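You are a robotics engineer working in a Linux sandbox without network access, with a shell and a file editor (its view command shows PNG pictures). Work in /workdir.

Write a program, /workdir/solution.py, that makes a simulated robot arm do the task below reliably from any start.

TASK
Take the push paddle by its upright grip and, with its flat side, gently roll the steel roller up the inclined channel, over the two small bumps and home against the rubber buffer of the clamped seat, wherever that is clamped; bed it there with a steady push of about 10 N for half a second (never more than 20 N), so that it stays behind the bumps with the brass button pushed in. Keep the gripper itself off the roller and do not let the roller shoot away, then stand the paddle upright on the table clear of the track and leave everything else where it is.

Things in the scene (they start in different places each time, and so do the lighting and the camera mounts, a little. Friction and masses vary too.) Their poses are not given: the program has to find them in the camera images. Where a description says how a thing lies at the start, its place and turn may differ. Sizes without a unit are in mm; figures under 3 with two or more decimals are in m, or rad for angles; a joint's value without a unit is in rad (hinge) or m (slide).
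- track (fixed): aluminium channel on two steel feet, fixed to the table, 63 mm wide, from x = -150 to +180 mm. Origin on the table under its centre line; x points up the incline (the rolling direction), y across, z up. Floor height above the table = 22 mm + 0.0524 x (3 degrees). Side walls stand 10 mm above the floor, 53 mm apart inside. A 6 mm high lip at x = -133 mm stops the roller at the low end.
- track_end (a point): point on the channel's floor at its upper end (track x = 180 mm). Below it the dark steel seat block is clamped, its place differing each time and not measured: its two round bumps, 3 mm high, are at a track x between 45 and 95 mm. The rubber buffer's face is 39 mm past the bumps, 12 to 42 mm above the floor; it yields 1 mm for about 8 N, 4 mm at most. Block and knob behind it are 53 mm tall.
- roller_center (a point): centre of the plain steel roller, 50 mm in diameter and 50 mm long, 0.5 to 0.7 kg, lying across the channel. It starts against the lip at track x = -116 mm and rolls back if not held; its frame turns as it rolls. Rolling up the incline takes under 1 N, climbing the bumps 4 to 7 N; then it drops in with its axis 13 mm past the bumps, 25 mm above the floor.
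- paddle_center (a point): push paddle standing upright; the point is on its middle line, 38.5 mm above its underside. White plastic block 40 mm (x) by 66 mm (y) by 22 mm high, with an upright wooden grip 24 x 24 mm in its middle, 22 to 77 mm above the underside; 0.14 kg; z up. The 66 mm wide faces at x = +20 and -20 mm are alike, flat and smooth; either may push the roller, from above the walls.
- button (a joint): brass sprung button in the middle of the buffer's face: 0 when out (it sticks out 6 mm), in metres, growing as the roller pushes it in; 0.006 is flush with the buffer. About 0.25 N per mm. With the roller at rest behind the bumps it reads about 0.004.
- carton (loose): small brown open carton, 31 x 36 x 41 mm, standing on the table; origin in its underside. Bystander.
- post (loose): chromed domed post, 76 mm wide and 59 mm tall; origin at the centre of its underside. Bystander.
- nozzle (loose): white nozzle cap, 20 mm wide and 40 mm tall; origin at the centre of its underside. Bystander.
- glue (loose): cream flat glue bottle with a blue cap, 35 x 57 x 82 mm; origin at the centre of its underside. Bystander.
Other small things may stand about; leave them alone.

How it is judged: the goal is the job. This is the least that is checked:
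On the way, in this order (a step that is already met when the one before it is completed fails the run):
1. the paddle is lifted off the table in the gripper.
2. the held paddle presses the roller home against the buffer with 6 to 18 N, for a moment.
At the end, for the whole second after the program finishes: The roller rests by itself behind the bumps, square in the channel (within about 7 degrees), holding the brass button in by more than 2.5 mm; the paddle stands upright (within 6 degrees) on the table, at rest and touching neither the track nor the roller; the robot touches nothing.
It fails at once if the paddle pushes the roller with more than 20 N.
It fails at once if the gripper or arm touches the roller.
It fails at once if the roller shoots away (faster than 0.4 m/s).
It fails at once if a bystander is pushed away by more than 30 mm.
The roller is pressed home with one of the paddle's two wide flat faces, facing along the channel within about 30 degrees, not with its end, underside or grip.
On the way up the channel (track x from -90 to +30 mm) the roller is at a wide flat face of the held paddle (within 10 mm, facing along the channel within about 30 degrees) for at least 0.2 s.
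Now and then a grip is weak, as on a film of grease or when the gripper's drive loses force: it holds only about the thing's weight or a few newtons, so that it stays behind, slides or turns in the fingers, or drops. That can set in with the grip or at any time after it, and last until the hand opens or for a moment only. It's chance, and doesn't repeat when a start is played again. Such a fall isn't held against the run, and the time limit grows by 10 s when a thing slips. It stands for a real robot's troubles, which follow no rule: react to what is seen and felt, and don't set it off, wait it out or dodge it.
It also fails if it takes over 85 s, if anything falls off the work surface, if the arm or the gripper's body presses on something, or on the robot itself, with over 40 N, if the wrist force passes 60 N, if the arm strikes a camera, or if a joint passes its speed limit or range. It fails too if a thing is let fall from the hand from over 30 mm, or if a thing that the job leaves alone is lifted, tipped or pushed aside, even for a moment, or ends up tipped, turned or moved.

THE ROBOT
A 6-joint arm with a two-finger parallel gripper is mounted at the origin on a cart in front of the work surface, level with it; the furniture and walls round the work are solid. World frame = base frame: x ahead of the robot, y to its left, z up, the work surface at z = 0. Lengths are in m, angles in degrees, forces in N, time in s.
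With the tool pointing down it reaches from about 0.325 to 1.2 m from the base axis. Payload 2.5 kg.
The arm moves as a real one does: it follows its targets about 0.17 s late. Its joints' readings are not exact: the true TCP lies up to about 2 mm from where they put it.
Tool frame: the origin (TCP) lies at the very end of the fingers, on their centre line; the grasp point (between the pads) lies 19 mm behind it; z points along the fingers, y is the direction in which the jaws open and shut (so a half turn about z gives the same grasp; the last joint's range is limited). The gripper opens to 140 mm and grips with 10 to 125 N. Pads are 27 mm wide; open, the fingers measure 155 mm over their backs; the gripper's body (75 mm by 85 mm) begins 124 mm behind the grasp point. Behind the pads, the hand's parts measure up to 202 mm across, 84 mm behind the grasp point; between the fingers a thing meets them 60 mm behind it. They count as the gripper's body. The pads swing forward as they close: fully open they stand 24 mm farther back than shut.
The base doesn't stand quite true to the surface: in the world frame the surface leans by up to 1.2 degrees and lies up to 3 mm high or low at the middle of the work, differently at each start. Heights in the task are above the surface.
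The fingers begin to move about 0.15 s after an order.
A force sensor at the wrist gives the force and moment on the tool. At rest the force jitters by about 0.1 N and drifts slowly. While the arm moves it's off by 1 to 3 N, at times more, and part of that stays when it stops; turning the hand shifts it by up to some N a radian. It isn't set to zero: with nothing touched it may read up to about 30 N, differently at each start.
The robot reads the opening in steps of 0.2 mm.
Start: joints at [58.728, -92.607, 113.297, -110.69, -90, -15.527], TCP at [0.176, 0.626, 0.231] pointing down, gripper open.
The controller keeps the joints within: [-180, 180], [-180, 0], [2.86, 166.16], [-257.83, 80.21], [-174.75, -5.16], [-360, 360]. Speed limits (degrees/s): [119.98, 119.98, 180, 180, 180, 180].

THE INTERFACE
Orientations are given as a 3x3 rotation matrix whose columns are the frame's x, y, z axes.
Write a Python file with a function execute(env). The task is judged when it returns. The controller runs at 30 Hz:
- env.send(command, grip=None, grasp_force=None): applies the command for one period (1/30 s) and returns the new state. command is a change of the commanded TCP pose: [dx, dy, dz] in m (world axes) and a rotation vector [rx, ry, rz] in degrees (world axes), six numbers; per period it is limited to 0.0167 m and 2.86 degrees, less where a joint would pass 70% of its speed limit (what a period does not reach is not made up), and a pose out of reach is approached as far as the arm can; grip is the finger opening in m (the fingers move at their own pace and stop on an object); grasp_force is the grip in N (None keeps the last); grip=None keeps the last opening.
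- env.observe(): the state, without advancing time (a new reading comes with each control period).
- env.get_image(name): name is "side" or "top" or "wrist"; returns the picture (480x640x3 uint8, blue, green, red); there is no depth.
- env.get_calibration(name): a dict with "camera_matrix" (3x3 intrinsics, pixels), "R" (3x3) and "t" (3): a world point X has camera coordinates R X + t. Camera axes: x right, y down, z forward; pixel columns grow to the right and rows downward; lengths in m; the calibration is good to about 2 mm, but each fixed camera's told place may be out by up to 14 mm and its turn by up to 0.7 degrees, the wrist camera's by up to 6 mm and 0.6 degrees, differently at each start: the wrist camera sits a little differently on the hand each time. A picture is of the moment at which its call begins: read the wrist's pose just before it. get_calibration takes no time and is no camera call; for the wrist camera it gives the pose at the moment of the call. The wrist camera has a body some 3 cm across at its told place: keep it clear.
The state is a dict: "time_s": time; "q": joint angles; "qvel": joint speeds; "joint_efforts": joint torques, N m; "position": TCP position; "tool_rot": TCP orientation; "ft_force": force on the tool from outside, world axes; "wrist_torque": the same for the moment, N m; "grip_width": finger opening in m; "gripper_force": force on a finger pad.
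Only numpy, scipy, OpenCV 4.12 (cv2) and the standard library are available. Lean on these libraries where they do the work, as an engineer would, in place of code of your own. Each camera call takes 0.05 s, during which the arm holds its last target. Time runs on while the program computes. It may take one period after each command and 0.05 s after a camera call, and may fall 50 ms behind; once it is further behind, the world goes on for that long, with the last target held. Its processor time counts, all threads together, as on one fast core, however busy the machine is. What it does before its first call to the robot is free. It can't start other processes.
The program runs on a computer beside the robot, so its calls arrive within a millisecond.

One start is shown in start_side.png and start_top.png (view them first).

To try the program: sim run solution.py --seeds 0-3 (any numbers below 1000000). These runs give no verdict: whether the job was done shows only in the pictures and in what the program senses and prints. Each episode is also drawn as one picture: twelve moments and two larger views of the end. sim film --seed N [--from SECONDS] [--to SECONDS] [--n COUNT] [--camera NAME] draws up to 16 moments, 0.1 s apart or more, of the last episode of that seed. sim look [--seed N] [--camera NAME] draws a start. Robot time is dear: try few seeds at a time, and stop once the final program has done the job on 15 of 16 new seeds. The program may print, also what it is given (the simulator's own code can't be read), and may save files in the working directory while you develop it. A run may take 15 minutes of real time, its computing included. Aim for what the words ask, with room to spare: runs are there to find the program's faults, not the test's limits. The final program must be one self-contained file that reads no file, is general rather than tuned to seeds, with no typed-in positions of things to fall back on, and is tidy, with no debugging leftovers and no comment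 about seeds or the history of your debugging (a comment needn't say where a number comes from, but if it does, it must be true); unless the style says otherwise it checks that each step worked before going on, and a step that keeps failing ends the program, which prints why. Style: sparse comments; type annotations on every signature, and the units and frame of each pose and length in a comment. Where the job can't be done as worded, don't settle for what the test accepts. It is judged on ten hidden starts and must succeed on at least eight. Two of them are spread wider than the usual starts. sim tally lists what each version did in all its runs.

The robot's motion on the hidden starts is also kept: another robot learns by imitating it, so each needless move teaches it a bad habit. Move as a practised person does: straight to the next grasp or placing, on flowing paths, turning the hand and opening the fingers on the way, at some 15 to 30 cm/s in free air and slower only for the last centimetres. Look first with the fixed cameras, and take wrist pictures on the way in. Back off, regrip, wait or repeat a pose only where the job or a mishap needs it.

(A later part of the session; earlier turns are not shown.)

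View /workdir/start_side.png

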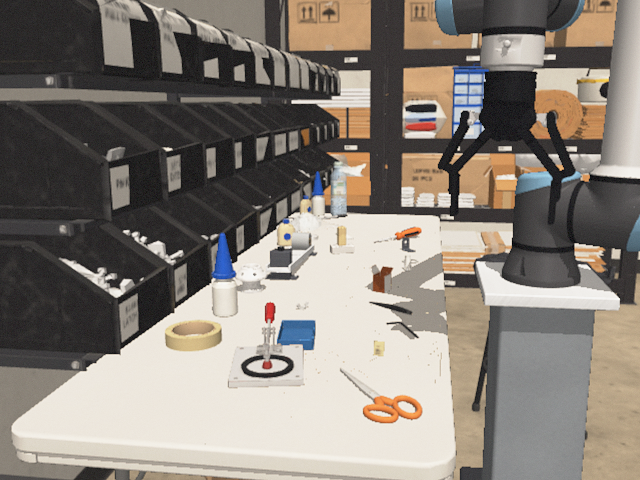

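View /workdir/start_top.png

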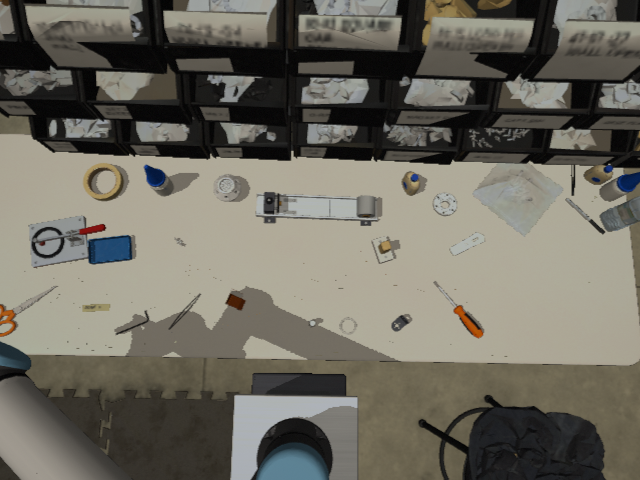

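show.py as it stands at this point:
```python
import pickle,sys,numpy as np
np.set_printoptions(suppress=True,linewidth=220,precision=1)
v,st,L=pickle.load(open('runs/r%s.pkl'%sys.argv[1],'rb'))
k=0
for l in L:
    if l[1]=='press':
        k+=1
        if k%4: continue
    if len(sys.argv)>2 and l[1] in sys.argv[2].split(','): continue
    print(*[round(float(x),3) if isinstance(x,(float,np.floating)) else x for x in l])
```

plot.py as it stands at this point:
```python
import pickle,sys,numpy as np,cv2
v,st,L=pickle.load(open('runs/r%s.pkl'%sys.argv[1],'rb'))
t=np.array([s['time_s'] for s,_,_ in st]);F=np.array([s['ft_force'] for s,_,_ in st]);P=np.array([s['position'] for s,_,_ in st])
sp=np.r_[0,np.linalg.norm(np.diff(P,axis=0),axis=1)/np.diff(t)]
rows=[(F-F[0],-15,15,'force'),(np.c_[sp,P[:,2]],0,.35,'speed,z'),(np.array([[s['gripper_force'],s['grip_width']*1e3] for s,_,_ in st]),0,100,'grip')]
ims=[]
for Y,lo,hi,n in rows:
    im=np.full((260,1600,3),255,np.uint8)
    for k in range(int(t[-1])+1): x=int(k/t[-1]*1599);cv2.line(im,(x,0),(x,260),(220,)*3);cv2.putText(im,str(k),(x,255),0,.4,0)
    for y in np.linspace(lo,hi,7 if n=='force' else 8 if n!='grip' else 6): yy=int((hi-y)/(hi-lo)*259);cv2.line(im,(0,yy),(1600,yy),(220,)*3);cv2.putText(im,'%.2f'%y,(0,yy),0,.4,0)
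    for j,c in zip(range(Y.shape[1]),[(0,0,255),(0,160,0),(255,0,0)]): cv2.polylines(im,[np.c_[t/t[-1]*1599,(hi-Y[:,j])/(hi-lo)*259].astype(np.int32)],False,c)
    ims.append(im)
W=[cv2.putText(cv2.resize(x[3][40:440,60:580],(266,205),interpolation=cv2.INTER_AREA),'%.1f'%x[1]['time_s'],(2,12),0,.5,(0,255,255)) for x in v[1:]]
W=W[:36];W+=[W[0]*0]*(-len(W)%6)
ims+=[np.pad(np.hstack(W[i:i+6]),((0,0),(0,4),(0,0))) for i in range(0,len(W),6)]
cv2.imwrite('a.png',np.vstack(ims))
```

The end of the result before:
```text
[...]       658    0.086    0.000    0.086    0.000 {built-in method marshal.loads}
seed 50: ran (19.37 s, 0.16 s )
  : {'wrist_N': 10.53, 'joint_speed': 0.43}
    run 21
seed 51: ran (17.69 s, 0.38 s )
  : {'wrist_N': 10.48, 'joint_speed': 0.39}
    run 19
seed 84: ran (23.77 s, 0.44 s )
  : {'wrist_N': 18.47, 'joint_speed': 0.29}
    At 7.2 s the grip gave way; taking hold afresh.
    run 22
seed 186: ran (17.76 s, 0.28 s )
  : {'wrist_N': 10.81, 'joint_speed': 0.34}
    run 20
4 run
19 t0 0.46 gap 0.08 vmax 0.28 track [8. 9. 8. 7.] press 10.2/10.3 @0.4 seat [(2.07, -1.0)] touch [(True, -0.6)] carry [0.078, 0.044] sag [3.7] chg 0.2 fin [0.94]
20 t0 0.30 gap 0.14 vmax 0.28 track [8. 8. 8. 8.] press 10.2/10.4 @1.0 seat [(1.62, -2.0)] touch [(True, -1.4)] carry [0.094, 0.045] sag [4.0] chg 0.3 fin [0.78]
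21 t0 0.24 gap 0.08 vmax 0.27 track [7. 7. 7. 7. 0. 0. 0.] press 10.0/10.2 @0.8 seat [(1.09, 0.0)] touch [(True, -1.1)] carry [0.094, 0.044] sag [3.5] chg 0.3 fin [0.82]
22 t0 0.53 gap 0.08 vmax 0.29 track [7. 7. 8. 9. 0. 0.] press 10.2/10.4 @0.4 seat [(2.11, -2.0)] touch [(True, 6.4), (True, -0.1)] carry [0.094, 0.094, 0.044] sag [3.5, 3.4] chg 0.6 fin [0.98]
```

```bash
cd /workdir; sim tally | tail -8; for i in 21 22; do python3 show.py $i press,update,change,way | paste -sd'|' ; done; python3 plot.py 21; cp a.png b.png;python3 plot.py 22; python3 -c "
import pickle,cv2,numpy as np,dbg
ims=[]
for r in (19,20,21,22):
    v,st,L=pickle.load(open('runs/r%d.pkl'%r,'rb'))
    t=[l[0] for l in L if l[1]=='seated'][-1];w=[l[0] for l in L if l[1]=='way']
    for tt in (w[-4],w[-3],w[-2],t): ims.append(min(v,key=lambda x:abs(x[1]['time_s']-tt+.05))[3][80:400,110:560])
cv2.imwrite('b.png',dbg.grid(ims,4))"
```

View /workdir/a.png

View /workdir/b.png

```text
version 2, probe2.py: 1 runs, on seeds 0; peak wrist force 2 N, highest fall 0 mm, largest shift of a thing to be left alone 0 mm
version 3, dev.py: 1 runs, on seeds 0; peak wrist force 13 N, highest fall 0 mm, largest shift of a thing to be left alone 0 mm
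version 4, dev.py: 4 runs, on seeds 1-4; peak wrist force 12 N, highest fall 0 mm, largest shift of a thing to be left alone 0 mm
version 5, dev.py: 6 runs, on seeds 5-10; peak wrist force 11 N, highest fall 0 mm, largest shift of a thing to be left alone 0 mm
version 6, dev.py: 6 runs, on seeds 11-16; peak wrist force 63 N, highest fall 13 mm, largest shift of a thing to be left alone 0 mm
version 7, dev.py: 4 runs, on seeds 17-20; peak wrist force 16 N, highest fall 18 mm, largest shift of a thing to be left alone 0 mm
version 8, dev.py: 4 runs, on seeds 50-51,84,186; peak wrist force 18 N, highest fall 0 mm, largest shift of a thing to be left alone 6 mm
The program as it stands hasn't run.
5.808 held [-0.2  0.4 43.2] [ 2.1 -1.6] 3.506 31.72 23.129|5.808 carry 0.005 0.094 0.002|14.592 seated 1.093 0.0 [43.6 42.1 49.4 34.9 35.9 32.9 52.7 36.6]|14.592 place [560.5 132.8   0. ] 0.044|16.725 touch True [560.5 132.7  -1.1]|18.075 final 0.823 [-0.1 -0.7  0.3  5.1 -3.8 -0.4]
5.708 held [ 0.1 -0.1 43.2] [ 2.5 -1.4] 3.547 31.836 23.129|5.708 carry 0.005 0.094 0.0|7.692 slipped 6.419 [ 638.2 -191.4   94.7] 38.665 0.023|10.142 touch True [ 628.2 -191.5    6.4]|10.558 settled True 0.832 [ 0.1 -0.8 -0.  -0.  -0.  -2.2]|11.275 held [ 0.2 -0.  43.2] [ 2.4 -1.3] 3.353 32.26 23.129|11.275 carry 0.005 0.094 0.0|19.125 seated 2.11 -2.0 [31.5 31.7 34.1 26.4 31.4 38.1 74.3 37.3]|19.125 place [544.8  87.8   0. ] 0.044|21.125 touch True [544.7  87.8  -0.1]|22.475 final 0.978 [ 0.2 -0.3 -0.5  4.4 -4.8 -5.1]
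```

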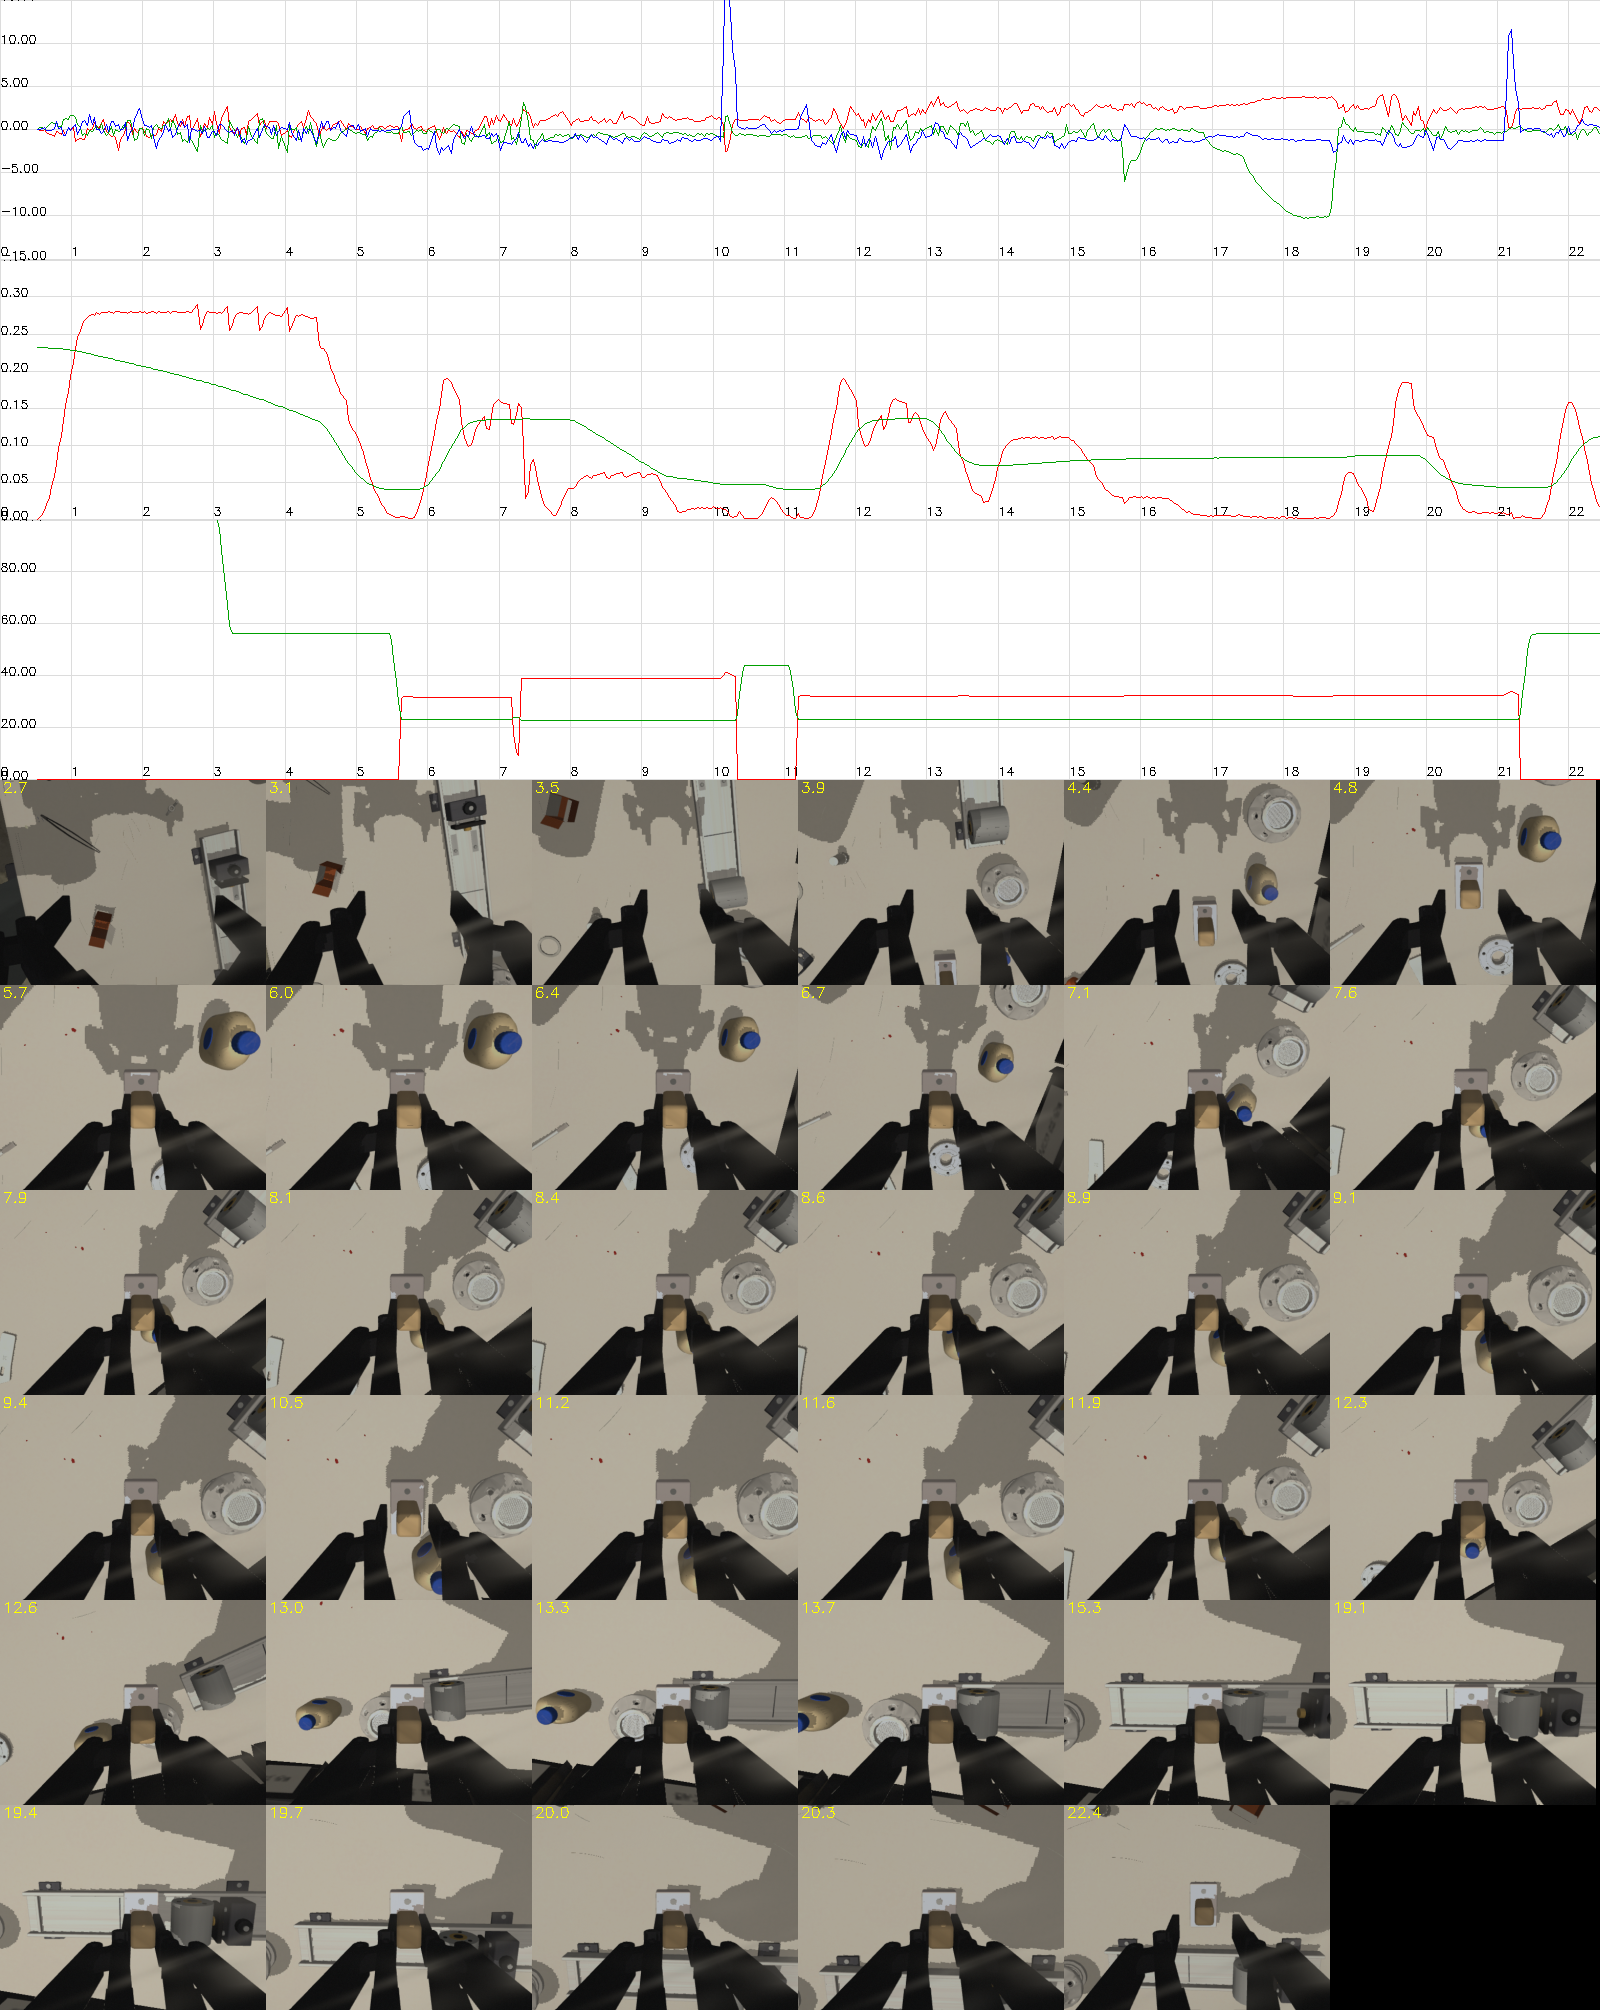

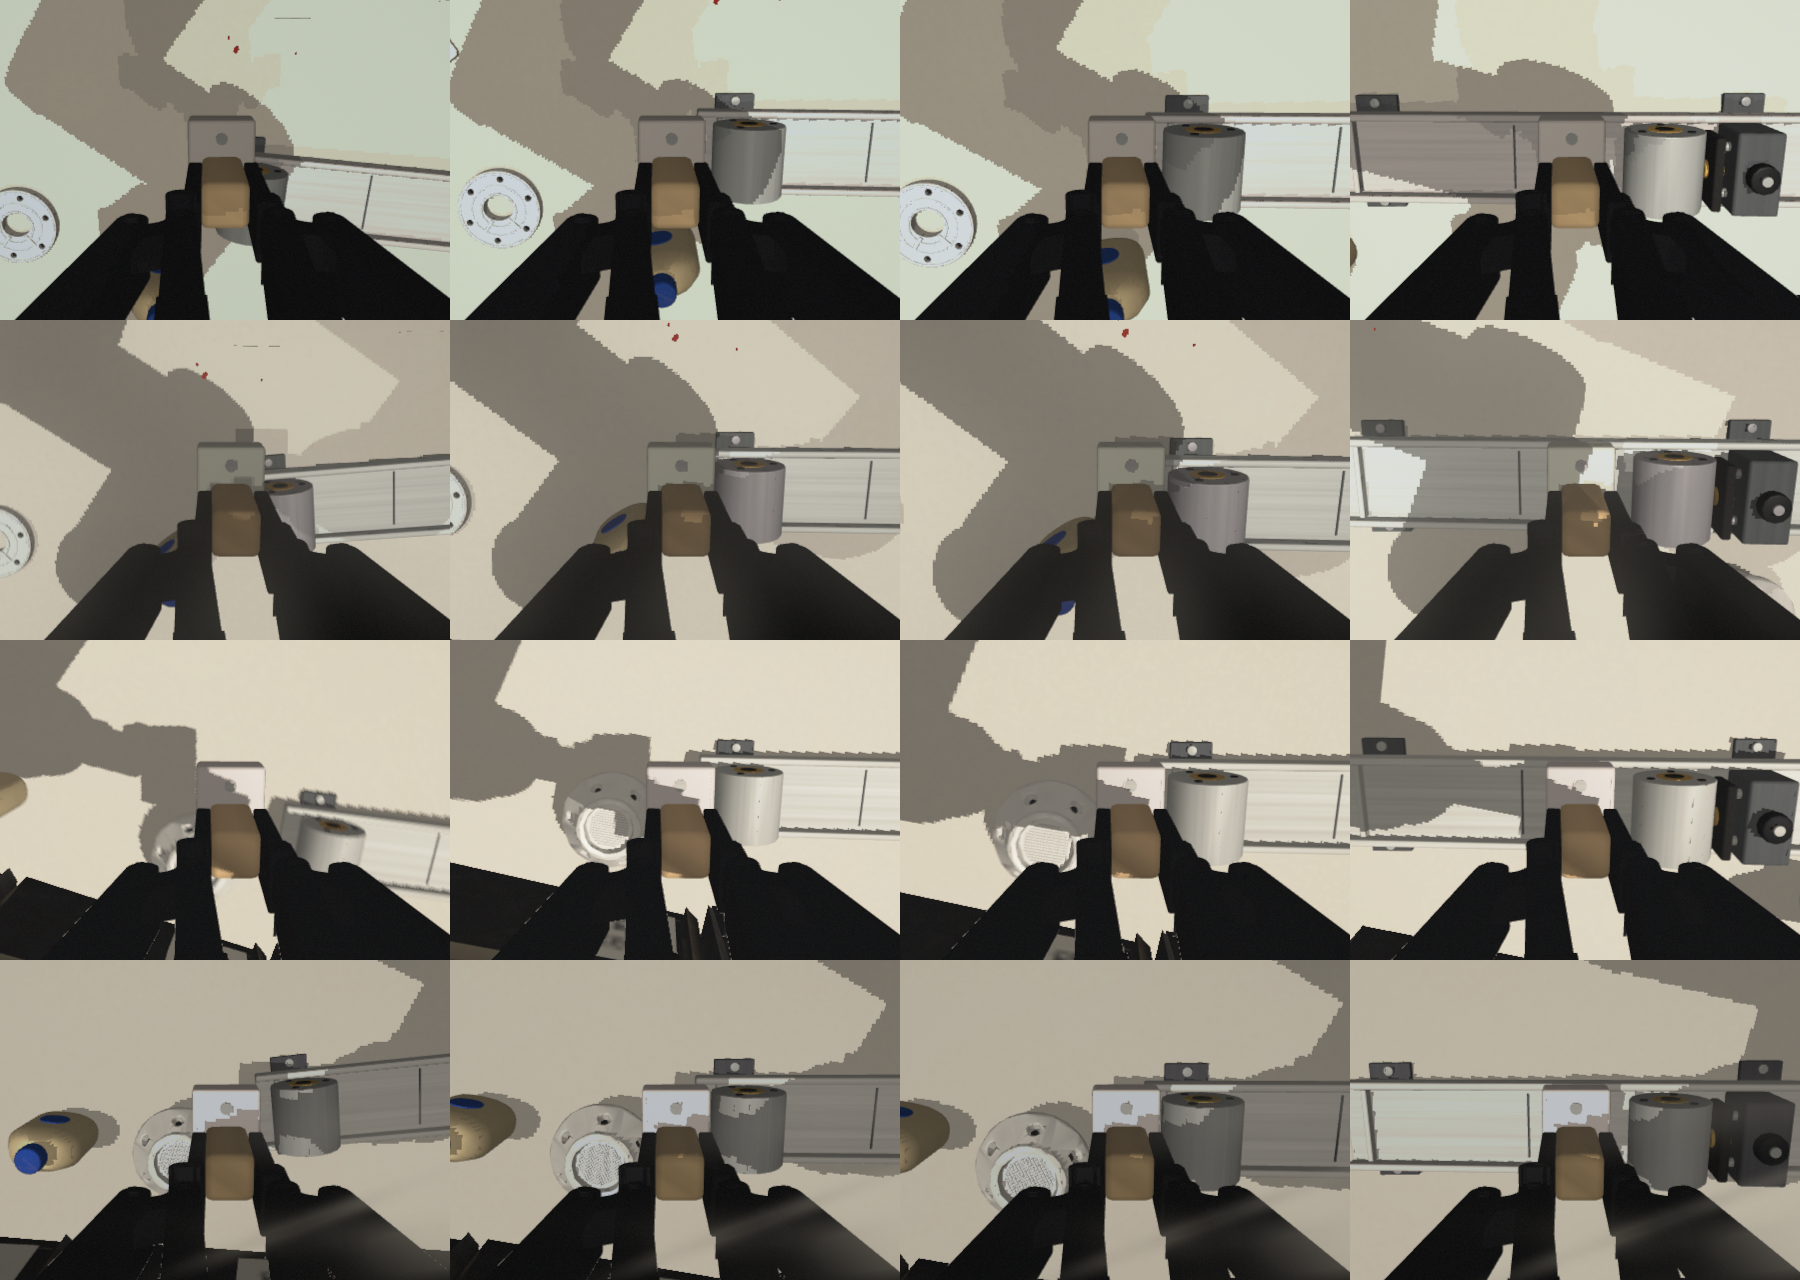

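```bash
cd /workdir; for s in 50:19.3 51:17.6 84:23.7 186:17.7; do sim film --seed ${s%:*} --from 0 --to ${s#*:} --n 2 --camera top; done > f.txt; python3 - <<'E'
import cv2,numpy as np,dbg
ims=[]
for l in open('f.txt'):
    m=cv2.imread(l.split()[-1]);print(m.shape);w=m.shape[1]//2 if m.shape[1]/m.shape[0]<3 else m.shape[1]//4
    a,b=m[:,:w],m[:,w:2*w];ims.append(cv2.resize(np.hstack([a,b,cv2.absdiff(a,b)*2]),(1900,475)))
cv2.imwrite('a.png',np.vstack(ims))
E
```

View /workdir/a.png

```text
(450, 1200, 3)
(450, 1200, 3)
(450, 1200, 3)
(450, 1200, 3)
```

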